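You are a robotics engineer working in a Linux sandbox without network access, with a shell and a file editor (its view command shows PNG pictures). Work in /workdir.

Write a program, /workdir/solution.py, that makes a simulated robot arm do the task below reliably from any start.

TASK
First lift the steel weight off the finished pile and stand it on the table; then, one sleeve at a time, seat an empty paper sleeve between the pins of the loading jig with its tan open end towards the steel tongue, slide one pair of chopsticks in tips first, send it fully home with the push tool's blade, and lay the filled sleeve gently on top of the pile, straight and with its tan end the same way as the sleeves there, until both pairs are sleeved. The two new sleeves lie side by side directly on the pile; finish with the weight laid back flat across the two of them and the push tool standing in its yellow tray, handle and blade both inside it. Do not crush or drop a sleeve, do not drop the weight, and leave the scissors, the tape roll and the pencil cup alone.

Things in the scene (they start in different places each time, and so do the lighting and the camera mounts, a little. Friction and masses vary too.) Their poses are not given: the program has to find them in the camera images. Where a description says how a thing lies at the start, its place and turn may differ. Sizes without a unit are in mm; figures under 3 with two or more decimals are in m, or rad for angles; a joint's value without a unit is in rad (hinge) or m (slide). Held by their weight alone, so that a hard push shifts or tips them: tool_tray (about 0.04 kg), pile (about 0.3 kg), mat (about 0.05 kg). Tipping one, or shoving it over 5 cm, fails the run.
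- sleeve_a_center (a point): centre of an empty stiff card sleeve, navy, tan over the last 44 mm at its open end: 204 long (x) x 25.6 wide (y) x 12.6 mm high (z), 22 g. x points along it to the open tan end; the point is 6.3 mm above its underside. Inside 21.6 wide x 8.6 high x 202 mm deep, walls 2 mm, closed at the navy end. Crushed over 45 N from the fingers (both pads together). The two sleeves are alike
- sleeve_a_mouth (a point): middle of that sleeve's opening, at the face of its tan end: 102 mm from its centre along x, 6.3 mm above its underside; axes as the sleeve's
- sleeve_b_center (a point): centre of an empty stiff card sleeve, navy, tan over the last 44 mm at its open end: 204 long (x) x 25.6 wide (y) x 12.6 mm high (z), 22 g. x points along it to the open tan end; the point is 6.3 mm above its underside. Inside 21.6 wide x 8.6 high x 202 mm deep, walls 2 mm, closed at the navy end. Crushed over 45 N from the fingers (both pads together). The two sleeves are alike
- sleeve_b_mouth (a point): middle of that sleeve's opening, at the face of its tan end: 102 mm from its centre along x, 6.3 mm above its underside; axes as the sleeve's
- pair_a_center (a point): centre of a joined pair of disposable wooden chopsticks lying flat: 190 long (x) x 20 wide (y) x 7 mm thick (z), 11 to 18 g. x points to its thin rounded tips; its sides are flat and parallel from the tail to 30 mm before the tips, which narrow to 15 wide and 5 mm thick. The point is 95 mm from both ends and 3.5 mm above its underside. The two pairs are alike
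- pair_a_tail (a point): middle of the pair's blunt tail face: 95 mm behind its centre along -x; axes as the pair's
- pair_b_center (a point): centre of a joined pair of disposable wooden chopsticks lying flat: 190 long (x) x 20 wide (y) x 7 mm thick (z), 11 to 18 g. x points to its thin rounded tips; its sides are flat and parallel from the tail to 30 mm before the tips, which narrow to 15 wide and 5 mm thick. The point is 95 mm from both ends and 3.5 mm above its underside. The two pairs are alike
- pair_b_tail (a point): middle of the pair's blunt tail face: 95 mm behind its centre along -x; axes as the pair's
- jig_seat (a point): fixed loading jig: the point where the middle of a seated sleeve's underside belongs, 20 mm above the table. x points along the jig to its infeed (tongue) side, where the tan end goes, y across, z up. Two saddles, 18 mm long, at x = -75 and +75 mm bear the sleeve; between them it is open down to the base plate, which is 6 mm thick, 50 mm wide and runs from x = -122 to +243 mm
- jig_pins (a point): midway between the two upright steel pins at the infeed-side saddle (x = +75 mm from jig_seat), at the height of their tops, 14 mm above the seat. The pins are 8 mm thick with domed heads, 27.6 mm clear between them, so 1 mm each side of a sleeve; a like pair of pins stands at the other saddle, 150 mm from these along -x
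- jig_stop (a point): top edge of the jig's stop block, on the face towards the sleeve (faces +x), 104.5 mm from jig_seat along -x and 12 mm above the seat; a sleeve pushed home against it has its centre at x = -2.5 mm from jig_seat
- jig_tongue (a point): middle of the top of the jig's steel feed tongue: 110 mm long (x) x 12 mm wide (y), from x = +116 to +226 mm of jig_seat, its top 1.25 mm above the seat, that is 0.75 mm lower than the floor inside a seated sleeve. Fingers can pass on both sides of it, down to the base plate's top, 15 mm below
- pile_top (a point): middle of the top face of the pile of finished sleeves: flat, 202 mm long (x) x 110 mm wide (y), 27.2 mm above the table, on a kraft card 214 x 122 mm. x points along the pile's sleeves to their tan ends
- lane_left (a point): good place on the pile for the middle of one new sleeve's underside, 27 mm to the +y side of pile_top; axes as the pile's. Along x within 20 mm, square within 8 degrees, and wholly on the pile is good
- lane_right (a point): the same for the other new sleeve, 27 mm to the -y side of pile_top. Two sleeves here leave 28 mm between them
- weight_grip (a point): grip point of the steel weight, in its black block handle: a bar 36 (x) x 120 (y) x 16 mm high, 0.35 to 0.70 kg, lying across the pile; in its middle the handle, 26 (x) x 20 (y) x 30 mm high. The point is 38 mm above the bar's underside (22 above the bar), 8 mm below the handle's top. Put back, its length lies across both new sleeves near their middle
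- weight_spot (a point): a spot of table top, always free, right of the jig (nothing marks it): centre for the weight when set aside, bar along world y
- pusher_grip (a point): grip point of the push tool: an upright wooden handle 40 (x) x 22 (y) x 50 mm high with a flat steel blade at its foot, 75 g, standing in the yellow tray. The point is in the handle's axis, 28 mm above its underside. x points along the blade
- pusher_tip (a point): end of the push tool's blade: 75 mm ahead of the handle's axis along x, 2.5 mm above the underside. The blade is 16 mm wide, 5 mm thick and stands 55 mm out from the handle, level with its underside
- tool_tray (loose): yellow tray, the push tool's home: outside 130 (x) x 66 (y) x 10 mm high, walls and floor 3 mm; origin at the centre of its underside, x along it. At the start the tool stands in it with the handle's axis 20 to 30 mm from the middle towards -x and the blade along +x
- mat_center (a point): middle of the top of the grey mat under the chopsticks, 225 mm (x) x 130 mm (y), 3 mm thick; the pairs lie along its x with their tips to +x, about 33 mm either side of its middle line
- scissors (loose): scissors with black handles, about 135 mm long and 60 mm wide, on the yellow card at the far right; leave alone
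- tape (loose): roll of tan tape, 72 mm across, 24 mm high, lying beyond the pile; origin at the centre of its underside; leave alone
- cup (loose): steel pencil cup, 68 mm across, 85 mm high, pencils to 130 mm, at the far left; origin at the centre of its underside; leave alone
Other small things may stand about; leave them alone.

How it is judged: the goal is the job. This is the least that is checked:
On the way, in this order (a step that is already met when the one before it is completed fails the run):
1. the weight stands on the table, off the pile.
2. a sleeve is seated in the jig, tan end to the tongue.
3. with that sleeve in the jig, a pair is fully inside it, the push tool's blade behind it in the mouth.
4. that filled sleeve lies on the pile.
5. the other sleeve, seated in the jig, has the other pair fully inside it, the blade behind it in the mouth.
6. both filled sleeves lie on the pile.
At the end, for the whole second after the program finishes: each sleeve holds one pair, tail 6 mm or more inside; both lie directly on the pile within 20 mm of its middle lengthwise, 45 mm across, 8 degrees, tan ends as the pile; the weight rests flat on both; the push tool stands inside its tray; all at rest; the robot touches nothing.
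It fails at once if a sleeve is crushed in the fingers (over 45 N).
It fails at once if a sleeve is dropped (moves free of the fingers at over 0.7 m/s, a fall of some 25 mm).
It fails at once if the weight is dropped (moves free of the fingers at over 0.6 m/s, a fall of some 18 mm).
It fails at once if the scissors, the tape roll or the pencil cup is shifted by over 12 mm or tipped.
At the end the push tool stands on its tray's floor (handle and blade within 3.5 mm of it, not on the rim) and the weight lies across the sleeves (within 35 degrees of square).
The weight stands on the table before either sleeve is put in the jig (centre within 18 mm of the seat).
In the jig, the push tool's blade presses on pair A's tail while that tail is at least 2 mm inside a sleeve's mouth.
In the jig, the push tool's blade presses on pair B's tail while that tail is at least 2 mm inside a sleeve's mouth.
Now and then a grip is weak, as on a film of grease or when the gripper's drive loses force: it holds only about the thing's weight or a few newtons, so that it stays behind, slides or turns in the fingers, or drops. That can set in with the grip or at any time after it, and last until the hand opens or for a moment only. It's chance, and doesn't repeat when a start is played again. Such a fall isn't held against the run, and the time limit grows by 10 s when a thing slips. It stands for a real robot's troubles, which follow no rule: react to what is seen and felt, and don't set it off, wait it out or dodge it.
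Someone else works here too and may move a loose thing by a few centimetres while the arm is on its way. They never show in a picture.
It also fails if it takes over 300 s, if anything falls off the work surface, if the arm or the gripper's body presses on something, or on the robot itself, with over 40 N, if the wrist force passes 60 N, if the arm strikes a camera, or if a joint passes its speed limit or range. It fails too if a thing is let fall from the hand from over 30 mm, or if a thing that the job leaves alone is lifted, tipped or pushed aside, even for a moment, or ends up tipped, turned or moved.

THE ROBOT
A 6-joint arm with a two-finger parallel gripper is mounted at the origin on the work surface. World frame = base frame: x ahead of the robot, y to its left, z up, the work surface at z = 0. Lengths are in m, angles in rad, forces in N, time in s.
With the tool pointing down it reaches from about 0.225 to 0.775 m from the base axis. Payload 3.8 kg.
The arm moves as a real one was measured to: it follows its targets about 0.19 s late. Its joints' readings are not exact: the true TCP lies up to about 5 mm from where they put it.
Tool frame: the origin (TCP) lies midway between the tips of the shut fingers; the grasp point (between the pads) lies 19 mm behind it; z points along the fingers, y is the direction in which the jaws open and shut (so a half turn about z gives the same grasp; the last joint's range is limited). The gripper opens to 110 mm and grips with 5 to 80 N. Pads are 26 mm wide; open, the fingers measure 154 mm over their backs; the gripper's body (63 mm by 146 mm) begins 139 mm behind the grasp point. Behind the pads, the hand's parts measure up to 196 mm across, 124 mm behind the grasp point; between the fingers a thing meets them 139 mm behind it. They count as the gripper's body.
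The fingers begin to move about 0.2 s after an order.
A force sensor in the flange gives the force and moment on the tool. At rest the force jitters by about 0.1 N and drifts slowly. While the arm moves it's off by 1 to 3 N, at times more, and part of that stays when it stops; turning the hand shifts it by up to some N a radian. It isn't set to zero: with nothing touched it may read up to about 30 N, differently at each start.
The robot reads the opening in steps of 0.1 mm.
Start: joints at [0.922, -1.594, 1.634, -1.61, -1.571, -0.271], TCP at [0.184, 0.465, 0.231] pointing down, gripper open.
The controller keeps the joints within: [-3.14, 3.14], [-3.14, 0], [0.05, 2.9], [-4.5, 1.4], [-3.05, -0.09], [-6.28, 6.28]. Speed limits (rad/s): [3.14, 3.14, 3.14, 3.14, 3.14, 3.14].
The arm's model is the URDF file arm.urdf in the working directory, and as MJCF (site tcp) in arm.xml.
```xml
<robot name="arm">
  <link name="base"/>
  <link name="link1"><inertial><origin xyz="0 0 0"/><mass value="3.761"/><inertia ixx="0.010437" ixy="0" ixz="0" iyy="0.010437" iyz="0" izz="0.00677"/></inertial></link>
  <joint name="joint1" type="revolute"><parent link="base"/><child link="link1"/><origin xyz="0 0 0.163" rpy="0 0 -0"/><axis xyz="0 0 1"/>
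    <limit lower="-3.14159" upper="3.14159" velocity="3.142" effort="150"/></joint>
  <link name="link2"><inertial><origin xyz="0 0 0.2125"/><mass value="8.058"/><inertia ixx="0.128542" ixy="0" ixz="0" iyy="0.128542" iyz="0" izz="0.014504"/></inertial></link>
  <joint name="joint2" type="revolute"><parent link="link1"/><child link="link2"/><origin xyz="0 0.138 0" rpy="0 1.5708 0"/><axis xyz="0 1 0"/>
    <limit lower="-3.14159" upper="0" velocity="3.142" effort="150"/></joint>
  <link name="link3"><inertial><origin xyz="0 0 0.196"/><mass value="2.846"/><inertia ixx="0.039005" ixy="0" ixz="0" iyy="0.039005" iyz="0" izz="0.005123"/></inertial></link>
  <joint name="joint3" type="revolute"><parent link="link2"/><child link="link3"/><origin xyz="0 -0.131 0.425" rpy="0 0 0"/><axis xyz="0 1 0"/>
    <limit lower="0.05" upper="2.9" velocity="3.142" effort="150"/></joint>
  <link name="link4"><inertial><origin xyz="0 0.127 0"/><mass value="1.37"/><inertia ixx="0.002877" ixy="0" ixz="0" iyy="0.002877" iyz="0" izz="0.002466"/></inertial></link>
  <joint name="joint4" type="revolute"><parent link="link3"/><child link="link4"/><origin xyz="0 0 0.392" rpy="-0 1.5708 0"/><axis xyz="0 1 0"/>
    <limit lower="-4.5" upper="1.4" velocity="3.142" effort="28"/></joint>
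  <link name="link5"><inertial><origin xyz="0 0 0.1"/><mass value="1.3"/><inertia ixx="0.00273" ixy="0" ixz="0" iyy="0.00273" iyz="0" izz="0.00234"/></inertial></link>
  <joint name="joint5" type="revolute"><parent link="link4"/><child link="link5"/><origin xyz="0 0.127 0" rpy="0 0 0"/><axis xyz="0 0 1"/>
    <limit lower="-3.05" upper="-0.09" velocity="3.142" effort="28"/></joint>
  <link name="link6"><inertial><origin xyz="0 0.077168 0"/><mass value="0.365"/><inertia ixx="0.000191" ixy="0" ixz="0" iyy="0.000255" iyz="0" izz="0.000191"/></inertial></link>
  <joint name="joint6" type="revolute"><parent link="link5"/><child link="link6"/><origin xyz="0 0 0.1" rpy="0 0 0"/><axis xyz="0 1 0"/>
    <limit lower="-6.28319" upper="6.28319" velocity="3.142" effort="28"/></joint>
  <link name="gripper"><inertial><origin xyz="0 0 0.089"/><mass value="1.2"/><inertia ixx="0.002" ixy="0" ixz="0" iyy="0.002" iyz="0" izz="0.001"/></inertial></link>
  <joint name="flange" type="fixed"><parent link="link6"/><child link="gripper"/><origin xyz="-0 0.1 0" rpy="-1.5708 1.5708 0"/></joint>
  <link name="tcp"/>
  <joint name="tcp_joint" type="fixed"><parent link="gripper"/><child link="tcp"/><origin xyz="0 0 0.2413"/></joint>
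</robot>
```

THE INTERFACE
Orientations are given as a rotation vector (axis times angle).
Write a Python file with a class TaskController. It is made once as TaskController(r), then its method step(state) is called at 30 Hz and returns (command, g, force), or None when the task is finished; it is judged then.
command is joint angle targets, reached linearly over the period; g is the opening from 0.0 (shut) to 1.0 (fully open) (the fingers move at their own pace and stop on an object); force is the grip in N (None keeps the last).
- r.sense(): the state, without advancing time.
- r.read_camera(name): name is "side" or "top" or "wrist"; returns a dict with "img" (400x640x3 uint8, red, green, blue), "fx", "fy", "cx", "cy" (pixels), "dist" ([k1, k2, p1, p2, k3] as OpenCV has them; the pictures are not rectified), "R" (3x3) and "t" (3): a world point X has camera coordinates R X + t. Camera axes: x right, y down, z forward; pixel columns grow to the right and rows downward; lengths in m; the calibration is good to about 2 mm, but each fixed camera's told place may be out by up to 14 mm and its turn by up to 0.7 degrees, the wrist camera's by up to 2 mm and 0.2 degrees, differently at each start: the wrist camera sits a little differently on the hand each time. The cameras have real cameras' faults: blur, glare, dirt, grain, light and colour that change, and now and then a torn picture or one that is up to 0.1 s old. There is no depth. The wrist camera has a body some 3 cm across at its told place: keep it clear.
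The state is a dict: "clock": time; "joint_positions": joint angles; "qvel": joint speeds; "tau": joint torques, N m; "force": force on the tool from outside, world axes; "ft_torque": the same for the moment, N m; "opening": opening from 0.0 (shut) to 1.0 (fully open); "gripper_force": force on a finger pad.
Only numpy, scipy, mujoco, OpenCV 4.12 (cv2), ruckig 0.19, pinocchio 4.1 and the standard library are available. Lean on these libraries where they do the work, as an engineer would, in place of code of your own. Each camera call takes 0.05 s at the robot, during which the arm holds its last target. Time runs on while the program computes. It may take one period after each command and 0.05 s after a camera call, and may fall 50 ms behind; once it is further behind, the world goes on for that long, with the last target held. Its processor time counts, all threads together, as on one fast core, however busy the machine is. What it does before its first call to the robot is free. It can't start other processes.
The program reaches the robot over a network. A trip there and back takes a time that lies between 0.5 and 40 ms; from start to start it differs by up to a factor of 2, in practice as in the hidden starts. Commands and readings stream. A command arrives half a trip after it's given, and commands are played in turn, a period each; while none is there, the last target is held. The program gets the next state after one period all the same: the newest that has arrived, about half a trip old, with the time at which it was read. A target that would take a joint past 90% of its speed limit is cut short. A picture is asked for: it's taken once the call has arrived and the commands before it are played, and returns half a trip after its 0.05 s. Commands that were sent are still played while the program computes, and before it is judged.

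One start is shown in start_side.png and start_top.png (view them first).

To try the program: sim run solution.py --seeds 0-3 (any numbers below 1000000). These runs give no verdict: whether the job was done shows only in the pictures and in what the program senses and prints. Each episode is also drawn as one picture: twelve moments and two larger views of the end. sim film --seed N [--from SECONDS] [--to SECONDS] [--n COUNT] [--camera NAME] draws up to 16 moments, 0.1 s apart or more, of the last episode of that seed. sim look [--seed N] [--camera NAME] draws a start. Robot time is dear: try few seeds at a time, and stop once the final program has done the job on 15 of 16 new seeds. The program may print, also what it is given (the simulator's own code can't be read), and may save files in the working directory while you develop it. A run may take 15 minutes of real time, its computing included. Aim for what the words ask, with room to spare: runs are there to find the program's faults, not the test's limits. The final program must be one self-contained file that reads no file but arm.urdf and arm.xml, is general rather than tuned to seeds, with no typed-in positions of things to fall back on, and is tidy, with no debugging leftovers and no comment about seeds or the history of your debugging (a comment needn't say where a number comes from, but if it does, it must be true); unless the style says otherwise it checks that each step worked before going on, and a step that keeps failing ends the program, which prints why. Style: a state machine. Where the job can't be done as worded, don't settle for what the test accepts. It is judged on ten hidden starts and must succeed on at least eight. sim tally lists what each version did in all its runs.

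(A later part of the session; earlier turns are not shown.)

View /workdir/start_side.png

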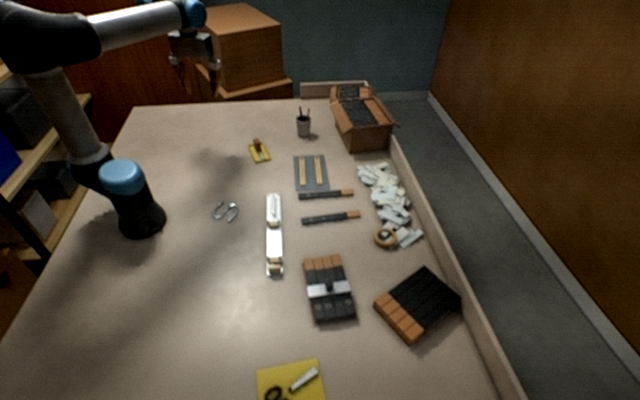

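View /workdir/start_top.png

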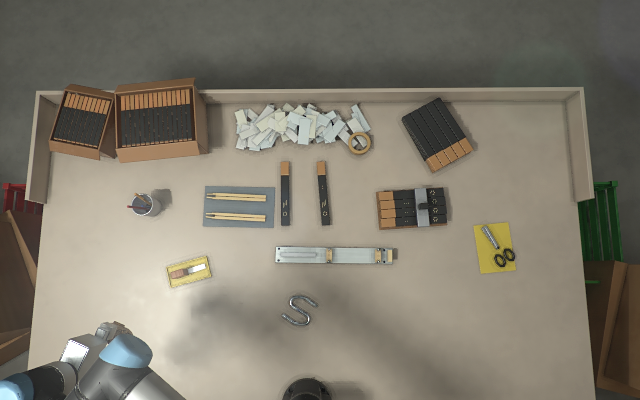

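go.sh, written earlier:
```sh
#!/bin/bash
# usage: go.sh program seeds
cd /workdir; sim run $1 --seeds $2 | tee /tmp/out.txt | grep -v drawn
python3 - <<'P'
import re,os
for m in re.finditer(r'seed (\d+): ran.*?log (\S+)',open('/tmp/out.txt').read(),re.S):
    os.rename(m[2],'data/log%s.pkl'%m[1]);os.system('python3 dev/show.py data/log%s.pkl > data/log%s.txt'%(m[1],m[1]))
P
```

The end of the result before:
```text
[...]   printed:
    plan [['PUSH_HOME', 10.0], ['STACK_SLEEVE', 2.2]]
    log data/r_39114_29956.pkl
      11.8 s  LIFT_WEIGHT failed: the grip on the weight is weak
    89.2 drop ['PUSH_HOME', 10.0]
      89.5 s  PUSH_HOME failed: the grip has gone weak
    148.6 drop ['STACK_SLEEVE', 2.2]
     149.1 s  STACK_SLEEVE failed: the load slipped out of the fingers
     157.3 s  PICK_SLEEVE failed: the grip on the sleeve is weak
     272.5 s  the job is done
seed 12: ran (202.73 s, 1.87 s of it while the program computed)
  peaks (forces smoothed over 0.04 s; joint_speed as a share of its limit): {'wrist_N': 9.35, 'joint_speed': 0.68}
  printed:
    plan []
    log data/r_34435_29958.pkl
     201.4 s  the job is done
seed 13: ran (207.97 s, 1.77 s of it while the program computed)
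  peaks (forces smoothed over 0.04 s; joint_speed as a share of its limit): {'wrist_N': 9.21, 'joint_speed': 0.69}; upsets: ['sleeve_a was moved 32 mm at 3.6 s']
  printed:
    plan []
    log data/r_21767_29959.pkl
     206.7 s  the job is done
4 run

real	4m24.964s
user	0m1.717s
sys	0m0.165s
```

```bash
cd /workdir && wc solution.py && sed -n 1,520p solution.py
```

```bash
cd /workdir && sed -n 520,960p solution.py
```

```bash
cd /workdir && sed -n '960,$p' solution.py; cat dev/go.sh dev/wrap.py dev/inject.py dev/plan.json
```

```text
 1339  7924 63641 solution.py
"""Sleeves two pairs of chopsticks: a state machine over camera fits and guarded moves.

The top camera says roughly where things are. Each is then measured with the wrist camera from
just above it, and again in the fingers, so that the errors of the arm and of the camera's mount
cancel. Heights are found by touch. Lengths are in m unless written with MM.
"""
from dataclasses import dataclass
from enum import Enum, auto

import cv2
import mujoco
import numpy as np
import ruckig
from numpy.lib.stride_tricks import sliding_window_view
from scipy.spatial.transform import Rotation

MM = 1e-3
DEG = np.pi / 180
PERIOD = 1 / 30
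REACH = (0.225, 0.775)
FULL_OPENING = 110 * MM


# ---------------------------------------------------------------- poses (4 x 4 matrices)

def pose(x=0.0, y=0.0, z=0.0, yaw=0.0):
    c, s = np.cos(yaw), np.sin(yaw)
    return np.array([[c, -s, 0, x], [s, c, 0, y], [0, 0, 1, z], [0, 0, 0, 1.0]])


def yaw_of(T):
    return np.arctan2(T[1, 0], T[0, 0])


def tilt_of(T):
    return np.arccos(min(T[2, 2], 1.0))


def level(T, z=None):
    """The same place and heading, lying flat, at height z if given."""
    return pose(T[0, 3], T[1, 3], T[2, 3] if z is None else z, yaw_of(T))


def tipped(roll, pitch):
    T = np.eye(4)
    T[:3, :3] = Rotation.from_euler("xy", [roll, pitch]).as_matrix()
    return T


def between(A, B):
    """Pose B in the frame of pose A."""
    return np.linalg.solve(A, B)


def apply(T, points):
    return points @ T[:3, :3].T + T[:3, 3]


def wrap(angle):
    return (angle + np.pi) % (2 * np.pi) - np.pi


def corners(x0, x1, y0, y1, z0, z1):
    """Corners of a box given in mm."""
    return MM * np.array([[x, y, z] for x in (x0, x1) for y in (y0, y1) for z in (z0, z1)])


# ---------------------------------------------------------------- what the things look like

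# How the inside of an outline differs from its outside: weights on brightness, warmth (red less
# blue) and redness (red less green), scaled so that a clear edge gives about 1.
DARK = (-2.0, 0.0, 0.0)
LIGHT = (2.5, 0.0, 0.0)
WARM = (0.0, 4.0, 0.0)
WOOD = (0.8, 5.0, 0.0)
BROWN = (-1.0, 0.0, 7.0)
YELLOW = (0.0, 3.0, -2.0)
GREY = (0.0, -5.0, 0.0)
STEEL = (0.0, -10.0, 0.0)


class Shape:
    """Points on a thing's outlines, in its own frame (origin in its underside), from sizes in mm."""

    def __init__(self, name, *outlines, solid=()):
        self.name = name
        self.solid = [corners(*box) for box in solid]
        rows = np.array([row for outline in outlines for row in outline])
        self.top = MM * rows[:, [0, 1, 2]]
        self.foot = MM * rows[:, [0, 1, 3]]
        self.normal = np.c_[rows[:, 4:6], np.zeros(len(rows))]
        self.contrast = rows[:, 6:9].astype(np.float32)
        self.half_width = MM * rows[:, 9]
        self.group = np.repeat(np.eye(len(outlines)), [len(outline) for outline in outlines], axis=0)


def box(x0, x1, y0, y1, top, foot, contrast, sides="xXyY", step=8.0):
    """Outline of an upright box; `sides` picks its faces (x: towards -x, X: towards +x, ...)."""
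    def along(a, b, step):
        n = max(2, round((b - a) / step))
        return a + (b - a) * (np.arange(n) + 1) / (n + 1)
    faces = {"x": [(x0, y, -1, 0) for y in along(y0, y1, step / 2)],
             "X": [(x1, y, 1, 0) for y in along(y0, y1, step / 2)],
             "y": [(x, y0, 0, -1) for x in along(x0, x1, step)],
             "Y": [(x, y1, 0, 1) for x in along(x0, x1, step)]}
    return [(x, y, top, foot, nx, ny, *contrast, (x1 - x0 if nx else y1 - y0) / 2)
            for side in sides for x, y, nx, ny in faces[side]]


def discs(centres, radius, z, contrast, points):
    """Outlines of small round marks."""
    directions = [(np.cos(a), np.sin(a)) for a in np.arange(points) * 2 * np.pi / points]
    return [(x + radius * c, y + radius * s, z, z, c, s, *contrast, radius)
            for x, y in centres for c, s in directions]


SLEEVE_SOLID = [(-102, 102, -12.8, 12.8, 0, 12.6)]
SLEEVE = Shape("sleeve",
               box(-102, 58, -12.8, 12.8, 12.6, 0, DARK, "xyY", step=6),
               box(58, 102, -12.8, 12.8, 12.6, 0, WARM, "XyY"),
               box(58, 102, -12.8, 12.8, 12.6, 12.6, WOOD, "x"),
               solid=SLEEVE_SOLID)
# On the pile a sleeve's outline is dark on dark, but its print stands out.
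SLEEVE_PRINT = Shape("sleeve's print",
                     discs([(-66.3 + 6 * np.cos(a), 6 * np.sin(a)) for a in np.arange(6) * np.pi / 3],
                           1.6, 12.6, LIGHT, 4),
                     discs([(x, 0) for x in (1.5, 8, 14.5, 21, 27.5)], 1.2, 12.6, LIGHT, 4),
                     box(-39, -22, -6.2, -3.8, 12.6, 12.6, LIGHT, "y", step=4)
                     + box(-47, -30, 3.8, 6.2, 12.6, 12.6, LIGHT, "Y", step=4),
                     box(58, 102, -12.8, 12.8, 12.6, 12.6, WOOD, "x"),
                     solid=SLEEVE_SOLID)
PAIR = Shape("pair",
             box(-95, 65, -10, 10, 7, 3.5, WOOD, "yY", step=6) + box(-95, 65, -10, 10, 7, 3.5, WOOD, "x", step=3),
             box(77, 95, -7.5, 7.5, 3.5, 3.5, WOOD, "yY", step=4),
             box(77, 95, 4, 6, 3.5, 3.5, WOOD, "X", step=1) + box(77, 95, -6, -4, 3.5, 3.5, WOOD, "X", step=1),
             box(65, 95, -2.5, 2.5, 4, 4, np.negative(WOOD), "yY", step=4)
             + box(65, 95, -1.5, 1.5, 7, 7, np.negative(WOOD), "x", step=1),
             solid=[(-95, 95, -10, 10, 0, 7)])
JIG = Shape("jig",
            box(-60, 60, -25, 25, 6, 6, STEEL, "yY") + box(90, 243, -25, 25, 6, 6, STEEL, "XyY"),
            box(66, 84, -11, 11, 20, 6, WARM, "xX", step=8)
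            + box(-84, -66, -11, 11, 20, 6, WARM, "xX", step=8),
            box(-116.5, -104.5, -18, 18, 32, 6, WARM, step=8),
            discs([(x, y) for x in (-95.5, 234.5) for y in (-18, 18)], 3.3, 7, DARK, 12))
PILE = Shape("pile",
             box(-101, 57, -55, 55, 27.2, 27.2, DARK, "xyY", step=14),
             box(57, 101, -55, 55, 27.2, 27.2, WARM, "yY"),
             box(57, 107, -55, 55, 1, 1, WARM, "X", step=20),
             box(57, 101, -55, 55, 27.2, 27.2, WOOD, "x", step=12))
WEIGHT_ON_PILE, WEIGHT_ON_TABLE = (
    Shape("weight",
          box(-18, 18, 14, 55, 16, 16, bar, "xX", step=10) + box(-18, 18, -55, -14, 16, 16, bar, "xX", step=10),
          box(-18, 18, -60, 60, 16, 16, STEEL, "yY"),
          box(-13, 13, -10, 10, 46, 16, DARK, "xyY", step=4),
          solid=[(-18, 18, -60, 60, 0, 16), (-13, 13, -10, 10, 16, 46)])
    for bar in (LIGHT, STEEL))
TRAY = Shape("tray", box(-65, 65, -33, 33, 10, 0, YELLOW))
TOOL = Shape("push tool",
             box(-20, 20, -11, 11, 50, 0, BROWN, "yY", step=4) + box(-20, 20, -11, 11, 50, 0, BROWN, "xX"),
             box(26, 75, -8, 8, 5, 5, GREY, "yY", step=5) + box(26, 75, -8, 8, 5, 5, GREY, "X", step=1.2),
             solid=[(-20, 20, -11, 11, 0, 50), (20, 75, -8, 8, 0, 5)])

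# What the hand hides in the wrist picture: a finger and its carriage as (outwards, up) in mm
# from the pad's tip, and the rows of pixels that the gripper's body fills.
FINGER_SECTIONS = ([(0, 0), (2, 0), (0, 112), (30, 100), (36, 112)], [(4, 122), (48, 122), (48, 135)])
GRIPPER_ROW = 283


# ---------------------------------------------------------------- finding things in pictures

class Picture:
    """A camera picture as brightness, warmth and redness relative to the table's colour."""

    def __init__(self, shots):
        shot = shots[-1]
        self.R, self.t = np.asarray(shot["R"]), np.asarray(shot["t"])
        self.focal = np.array([shot["fx"], shot["fy"]])
        self.centre = np.array([shot["cx"], shot["cy"]])
        self.dist = np.asarray(shot["dist"])
        self.eye = -self.R.T @ self.t
        a, b, c = (s["img"] for s in shots)
        image = np.maximum(np.minimum(a, b), np.minimum(np.maximum(a, b), c))  # median of three
        self.image = image
        table = np.median(image[80:280:4, 120:520:4].reshape(-1, 3), axis=0) + 1.0
        mix = np.array([[1 / 3, 1 / 3, 1 / 3], [1, 0, -1], [1, -1, 0]]) / table
        self.linear = cv2.transform(image.astype(np.float32), mix)
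        self.hidden = np.zeros(image.shape[:2], np.uint8)

    def project(self, points):
        p = points @ self.R.T + self.t
        u = p[..., :2] / p[..., 2:]
        if self.dist.any():
            r2 = (u * u).sum(-1, keepdims=True)
            u = u * (1 + r2 * (self.dist[0] + r2 * (self.dist[1] + r2 * self.dist[4])))
        return u * self.focal + self.centre

    def hide(self, points, margin=3):
        """Marks the convex body with these corners as being in the way."""
        hull = cv2.convexHull(np.round(self.project(points)).astype(np.int32))
        cv2.fillConvexPoly(self.hidden, hull, 1)
        cv2.polylines(self.hidden, [hull], True, 1, 2 * margin)

    def sample(self, pixels):
        """Values at a 2-D array of pixels, and which of them can be seen."""
        pixels = pixels.astype(np.float32)
        values = cv2.remap(self.linear, pixels, None, cv2.INTER_CUBIC)
        hidden = cv2.remap(self.hidden, pixels, None, cv2.INTER_NEAREST, borderValue=1)
        return values, hidden == 0

    def plan(self, origin, shape, cell, z):
        """The plane at height z as seen from straight above, indexed [x, y]."""
        x, y = np.meshgrid(*(o + cell * np.arange(n) for o, n in zip(origin, shape)), indexing="ij")
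        values, seen = self.sample(self.project(np.stack([x, y, np.full_like(x, z)], -1)))
        return shadow_free(cv2.GaussianBlur(values, None, 0.7)), seen

    def outline(self, shape, T):
        """The shape's outline points in its own frame: a face turned to the eye ends at its foot."""
        eye = between(T, pose(*self.eye))[:3, 3]
        facing = ((eye - shape.top) * shape.normal).sum(1) > 0
        return np.where(facing[:, None], shape.foot, shape.top)


def shadow_free(values):
    """Log brightness and colour per brightness, whose steps don't depend on the light."""
    brightness = np.maximum(values[..., :1], 0) + 0.08
    return np.concatenate([np.log(brightness), values[..., 1:] / brightness], -1)


def footprint(T, half_length, half_width):
    """A test of whether the points x, y lie in a rectangle about pose T."""
    def covers(x, y):
        dx, dy, yaw = x - T[0, 3], y - T[1, 3], yaw_of(T)
        return (np.abs(dx * np.cos(yaw) + dy * np.sin(yaw)) < half_length) & \
               (np.abs(dy * np.cos(yaw) - dx * np.sin(yaw)) < half_width)
    return covers


def search(picture, shape, guess, span, turn, cell=2 * MM, avoid=(), stride=1):
    """The best pose within +-span and +-turn of the guess, and its score (1: all edges are clear).

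    Its origin is kept out of the footprints in `avoid`. Only every stride-th point is used.
    """
    used = slice(None, None, stride)
    radius = np.linalg.norm(shape.top, axis=1).max()
    half = np.ceil(np.broadcast_to(span, 2) / cell).astype(int)
    pad = int(radius / cell) + 4
    z = np.median(apply(guess, shape.top)[:, 2])
    plan, seen = picture.plan(guess[:2, 3] - cell * (half + pad), 2 * (half + pad) + 1, cell, z)
    contrasts, kind = np.unique(shape.contrast[used], axis=0, return_inverse=True)
    layers = np.where(seen, np.moveaxis(plan @ contrasts.T, -1, 0), np.nan).astype(np.float32)
    windows = sliding_window_view(layers, 2 * half + 1, axis=(1, 2))
    x, y = np.meshgrid(*(o + cell * np.arange(-n, n + 1) for o, n in zip(guess[:2, 3], half)),
                       indexing="ij")
    banned = np.any([np.zeros(x.shape, bool)] + [covers(x, y) for covers in avoid], axis=0)
    probes = (-np.minimum(1.3, shape.half_width[used, None] / cell), 1.3)  # cells from the edge
    best, best_score = guess, -1.0
    for angle in np.linspace(-turn, turn, 2 * int(np.ceil(turn * radius / (2 * cell))) + 1):
        T = pose(yaw=angle) @ guess
        T[:3, 3] = guess[:3, 3]
        rays = apply(T, picture.outline(shape, T)[used]) - picture.eye
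        on_plan = picture.eye[:2] + rays[:, :2] * (z - picture.eye[2]) / rays[:, 2:] - T[:2, 3]
        normal = shape.normal[used, :2] @ T[:2, :2].T
        inner, outer = (np.clip(np.round(on_plan / cell + s * normal).astype(int) + pad, 0, 2 * pad)
                        for s in probes)
        step = windows[kind, inner[:, 0], inner[:, 1]] - windows[kind, outer[:, 0], outer[:, 1]]
        visible = step == step
        step = np.tanh(step, where=visible, out=np.zeros_like(step))
        score = step.sum(0) / np.maximum(visible.sum(0), 0.6 * len(kind))
        score[banned] = -1
        i = np.unravel_index(score.argmax(), score.shape)
        if score[i] > best_score:
            T[:2, 3] = x[i], y[i]
            best, best_score = T, float(score[i])
    return best, best_score


def search_widely(picture, shape, guess, span, avoid=()):
    """Like `search`, for a thing that may be turned any way."""
    T, _ = search(picture, shape, guess, span, np.pi, 5 * MM, avoid, stride=2)
    return max((search(picture, shape, T @ pose(yaw=yaw), 14 * MM, 6 * DEG, avoid=avoid)
                for yaw in (0, np.pi)), key=lambda match: match[1])


def edge_offsets(picture, shape, T, reach):
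    """Looks for each outline point's edge within `reach` pixels along its normal.

    Returns the offsets (pixels); their change with a small move of the thing (shift, turn) and
    with the blur that swells each outline; and weights: 0 without an edge, nan where hidden.
    """
    points = picture.outline(shape, T)
    pixels = picture.project(apply(T, points))
    moved = [picture.project(apply(T, points + 1e-4 * axis)) for axis in np.eye(3)]
    by_shift = (np.stack(moved, -1) - pixels[..., None]) / 1e-4
    tangent = np.einsum("nij,nj->ni", by_shift, np.cross(shape.normal, [0, 0, 1]))
    normal = tangent[:, ::-1] * [1, -1] / np.linalg.norm(tangent, axis=1, keepdims=True)
    normal *= np.sign(np.einsum("ni,nij,nj->n", normal, by_shift, shape.normal))[:, None]
    shift = np.einsum("ni,nij->nj", normal, by_shift)
    jacobian = np.c_[shift, np.cross(points, shift), shape.group]

    s = np.arange(-reach - 1.5, reach + 1.6, 0.5)
    line = pixels[:, None] + s[:, None] * normal[:, None]
    strips = [picture.sample(line + k * normal[:, None, ::-1] * [1, -1]) for k in (-1, 0, 1)]
    values = np.mean([v for v, _ in strips], axis=0)
    steps = []
    for v in (shadow_free(values), values):
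        profile = np.einsum("nsc,nc->ns", v, shape.contrast)
        steps.append(profile[:, :-4] - profile[:, 4:])
    strength, slope = steps
    s, rows = s[2:-2], np.arange(len(points))
    peak = (slope[:, 1:-1] >= slope[:, :-2]) & (slope[:, 1:-1] > slope[:, 2:])
    merit = peak * strength[:, 1:-1] / (1 + (s[1:-1] / reach) ** 2)
    i = merit.argmax(1) + 1
    a, b, c = slope[rows, i - 1], slope[rows, i], slope[rows, i + 1]
    offset = s[i] + 0.25 * np.clip((c - a) / np.maximum(2 * b - a - c, 1e-6), -1, 1)
    weight = np.where(merit.max(1) > 0.15, np.clip(strength[rows, i], 0, 1), 0.0)
    return offset, jacobian, np.where(strips[1][1].all(1), weight, np.nan)


# How far a fit may move a pose: x, y, z, roll, pitch, yaw.
FLAT = np.array([0.02, 0.02, 0.0005, 0.001, 0.001, 0.2])
LEVEL = np.array([0.02, 0.02, 0.02, 0.001, 0.001, 0.2])
LOOSE = np.array([0.02, 0.02, 0.02, 0.1, 0.2, 0.2])


def refine(pictures, shape, T, freedom=FLAT):
    """Fits the pose to the edges. Returns it and the share of visible points lying on an edge."""
    prior = 1 / np.r_[freedom, np.full(shape.group.shape[1], 0.5)] ** 2
    total = np.zeros(len(prior))
    for reach in (4.0, 3.0, 2.0, 2.0):
        parts = [edge_offsets(picture, shape, T, reach) for picture in pictures]
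        offset, jacobian, weight = (np.concatenate(p) for p in zip(*parts))
        visible = max(np.isfinite(weight).sum(), 0.35 * len(weight))
        weight = np.nan_to_num(weight)
        move = np.zeros(len(prior))
        for scale in reach * np.array([1.0, 0.5, 0.3, 0.3]):
            w = weight / (1 + ((offset - jacobian @ move) / scale) ** 2)
            move = np.linalg.solve((jacobian.T * w) @ jacobian + np.diag(prior),
                                   jacobian.T @ (w * offset) - prior * total)
        total[:6] += move[:6]
        step = pose(*move[:3])
        step[:3, :3] = Rotation.from_rotvec(move[3:6]).as_matrix()
        T = T @ step
    return T, ((weight > 0) & (np.abs(offset - jacobian @ move) < 1.0)).sum() / visible


def locate(picture, shape, guess, span, turn, avoid=()):
    """Searches and fits. Returns the level pose at the guess's height, its score and its support."""
    T, score = search(picture, shape, guess, span, turn, avoid=avoid)
    T, _ = refine([picture], shape, T)
    T, _ = search(picture, shape, T, min(span, 12 * MM), 0.0, 1 * MM, avoid)  # settles it lengthwise
    T, support = refine([picture], shape, T)
    return level(T, guess[2, 3]), score, support


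def locate_in_space(pictures, shape, guess, headings):
    """Fits height and tilt as well, to pictures from two places. Returns the pose and its support."""
    fits = []
    for yaw in headings:
        for z in (2 * MM, 14 * MM, 26 * MM, 38 * MM):
            for roll, pitch in ((0, 0), (-0.3, 0), (0.3, 0), (0, -0.15), (0, 0.15)):
                start = level(guess, z) @ pose(yaw=yaw) @ tipped(roll, pitch)
                start, _ = search(pictures[-1], shape, start, 16 * MM, 4 * DEG)
                T, support = refine(pictures, shape, start, LOOSE if roll or pitch else LEVEL)
                score = np.mean([search(picture, shape, T, 0.0, 0.0, 1 * MM)[1] for picture in pictures])
                fits.append((support + score - 0.4 * tilt_of(T), T, support))
    return max(fits, key=lambda fit: fit[0])[1:]


def free_spot(picture, wish, avoid):
    """The point nearest to `wish` (xy) with only bare table round it, or None."""
    cell, half = 4 * MM, 70
    origin = wish - cell * half
    plan, seen = picture.plan(origin, (2 * half + 1,) * 2, cell, 0.0)
    x, y = np.meshgrid(*(o + cell * np.arange(2 * half + 1) for o in origin), indexing="ij")
    steps = cv2.morphologyEx(plan, cv2.MORPH_GRADIENT, np.ones((3, 3), np.uint8))
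    bare = seen & (steps[..., 0] < 0.25) & (steps[..., 1] < 0.15)
    for covers in avoid:
        bare &= ~covers(x, y)
    room = cell * cv2.distanceTransform(np.pad(bare, 1).astype(np.uint8), cv2.DIST_L2, 5)[1:-1, 1:-1]
    good = (room > 90 * MM) & (np.abs(np.hypot(x, y) - np.mean(REACH)) < 0.18)
    if not good.any():
        return None
    i = np.unravel_index(np.where(good, np.hypot(x - wish[0], y - wish[1]), np.inf).argmin(), x.shape)
    return np.array([x[i], y[i]])


# ---------------------------------------------------------------- the arm

class StepFailed(Exception):
    """A step didn't work; the message says how."""


class Arm:
    """Moves of the downward-pointing hand. Each is a generator that yields once per period.

    A hand pose is a level pose at the TCP whose x is the tool's x; the camera sits on its -x side.
    """
    POINT_DOWN = np.diag([1.0, -1.0, -1.0])

    def __init__(self):
        self.model = mujoco.MjModel.from_xml_path("arm.xml")
        self.data = mujoco.MjData(self.model)
        self.planner = ruckig.Ruckig(4)
        self.state = None
        self.hand = None          # measured hand pose
        self.joints = None        # joint targets,
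        self.target = None        # and the same as x, y, z, yaw
        self.gap = FULL_OPENING
        self.grip_force = 20.0
        self.held_opening = None  # the opening while something is gripped
        self.least_force = 0.0    # a grip weaker than this stops the arm

    def update(self, state):
        self.state = state
        self.hand = self.forward(state["joint_positions"])
        if self.joints is None:
            self.joints = np.array(state["joint_positions"])
            self.target = np.r_[self.hand[:3, 3], yaw_of(self.hand)]

    def command(self):
        return self.joints.copy(), self.gap / FULL_OPENING, self.grip_force

    @property
    def opening(self):
        return self.state["opening"] * FULL_OPENING

    def forward(self, joints):
        self.data.qpos[:] = joints
        mujoco.mj_kinematics(self.model, self.data)
        T = pose(*self.data.site_xpos[0])
        T[:3, :3] = self.data.site_xmat[0].reshape(3, 3) @ self.POINT_DOWN
        return T

    def aim(self, target):
        """Sets the joint targets for a hand pose (x, y, z, yaw) close to the last."""
        self.target = np.array(target)
        goal, jacobian = pose(*target), np.zeros((6, 6))
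        for _ in range(3):
            T = self.forward(self.joints)
            turn = Rotation.from_matrix(goal[:3, :3] @ T[:3, :3].T).as_rotvec()
            mujoco.mj_comPos(self.model, self.data)
            mujoco.mj_jacSite(self.model, self.data, jacobian[:3], jacobian[3:], 0)
            self.joints += np.linalg.solve(jacobian, np.r_[goal[:3, 3] - T[:3, 3], turn])

    def tick(self):
        yield
        if self.held_opening and self.opening < self.held_opening - 5 * MM:
            self.held_opening = None
            raise StepFailed("the load slipped out of the fingers")
        if self.held_opening and self.state["gripper_force"] < self.least_force:
            self.least_force = 0.0
            raise StepFailed("the grip has gone weak")

    def wait(self, seconds):
        for _ in range(round(seconds / PERIOD)):
            yield from self.tick()

    def settle(self):
        """Waits until the arm has caught up with its target."""
        for _ in range(20):
            error = between(pose(*self.target), self.hand)
            if np.linalg.norm(error[:3, 3]) < 0.2 * MM and abs(yaw_of(error)) < 0.08 * DEG:
                break
            yield from self.tick()
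        yield from self.wait(0.1)

    def rest_force(self):
        """The force reading with the arm at rest."""
        forces = []
        yield from self.settle()
        for _ in range(3):
            forces.append(self.state["force"])
            yield from self.tick()
        return np.mean(forces, axis=0)

    def path(self, T, speed):
        """Targets along a straight line to pose T, turning the shorter way the last joint allows."""
        if not REACH[0] < np.hypot(T[0, 3], T[1, 3]) < REACH[1]:
            raise StepFailed("the place is out of reach")
        turn = wrap(yaw_of(T) - self.target[3])
        swing = wrap(np.arctan2(T[1, 3], T[0, 3]) - np.arctan2(self.target[1], self.target[0]))
        if abs(self.joints[5] + swing - turn) > 6.0:
            turn -= 2 * np.pi * np.sign(turn)
        request, line = ruckig.InputParameter(4), ruckig.Trajectory(4)
        request.current_position = self.target
        request.target_position = [*T[:3, 3], self.target[3] + turn]
        request.max_velocity = [speed] * 3 + [1.7]
        request.max_acceleration = [0.9] * 3 + [4.0]
        request.max_jerk = [8.0] * 3 + [30.0]
        request.synchronization = ruckig.Synchronization.Phase
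        self.planner.calculate(request, line)
        return [line.at_time(min(t, line.duration))[0]
                for t in np.arange(PERIOD, line.duration + 2 * PERIOD, PERIOD)]

    def move(self, T, speed=0.3):
        for target in self.path(T, speed):
            self.aim(target)
            yield from self.tick()

    def at_height(self, z):
        return level(pose(*self.target), z)

    def rise(self, z, speed=0.2):
        if z > self.target[2]:
            yield from self.move(self.at_height(z), speed)

    def travel(self, T, height, speed=0.3):
        """Goes to pose T, at no less than the given height unless it is close by."""
        way = between(pose(*self.target), T)
        if np.linalg.norm(way[:2, 3]) > 15 * MM or abs(yaw_of(way)) > 10 * DEG:
            yield from self.rise(height)
            yield from self.move(level(T, max(height, T[2, 3])), speed)
        yield from self.move(T, speed)

    def guarded(self, T, speed, limit, zero=None):
        """Moves towards pose T until the force against the move stays above `limit`.

        Returns the hand's position at the contact, where it then stays, or None if there was none.
        """
        if zero is None:
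```

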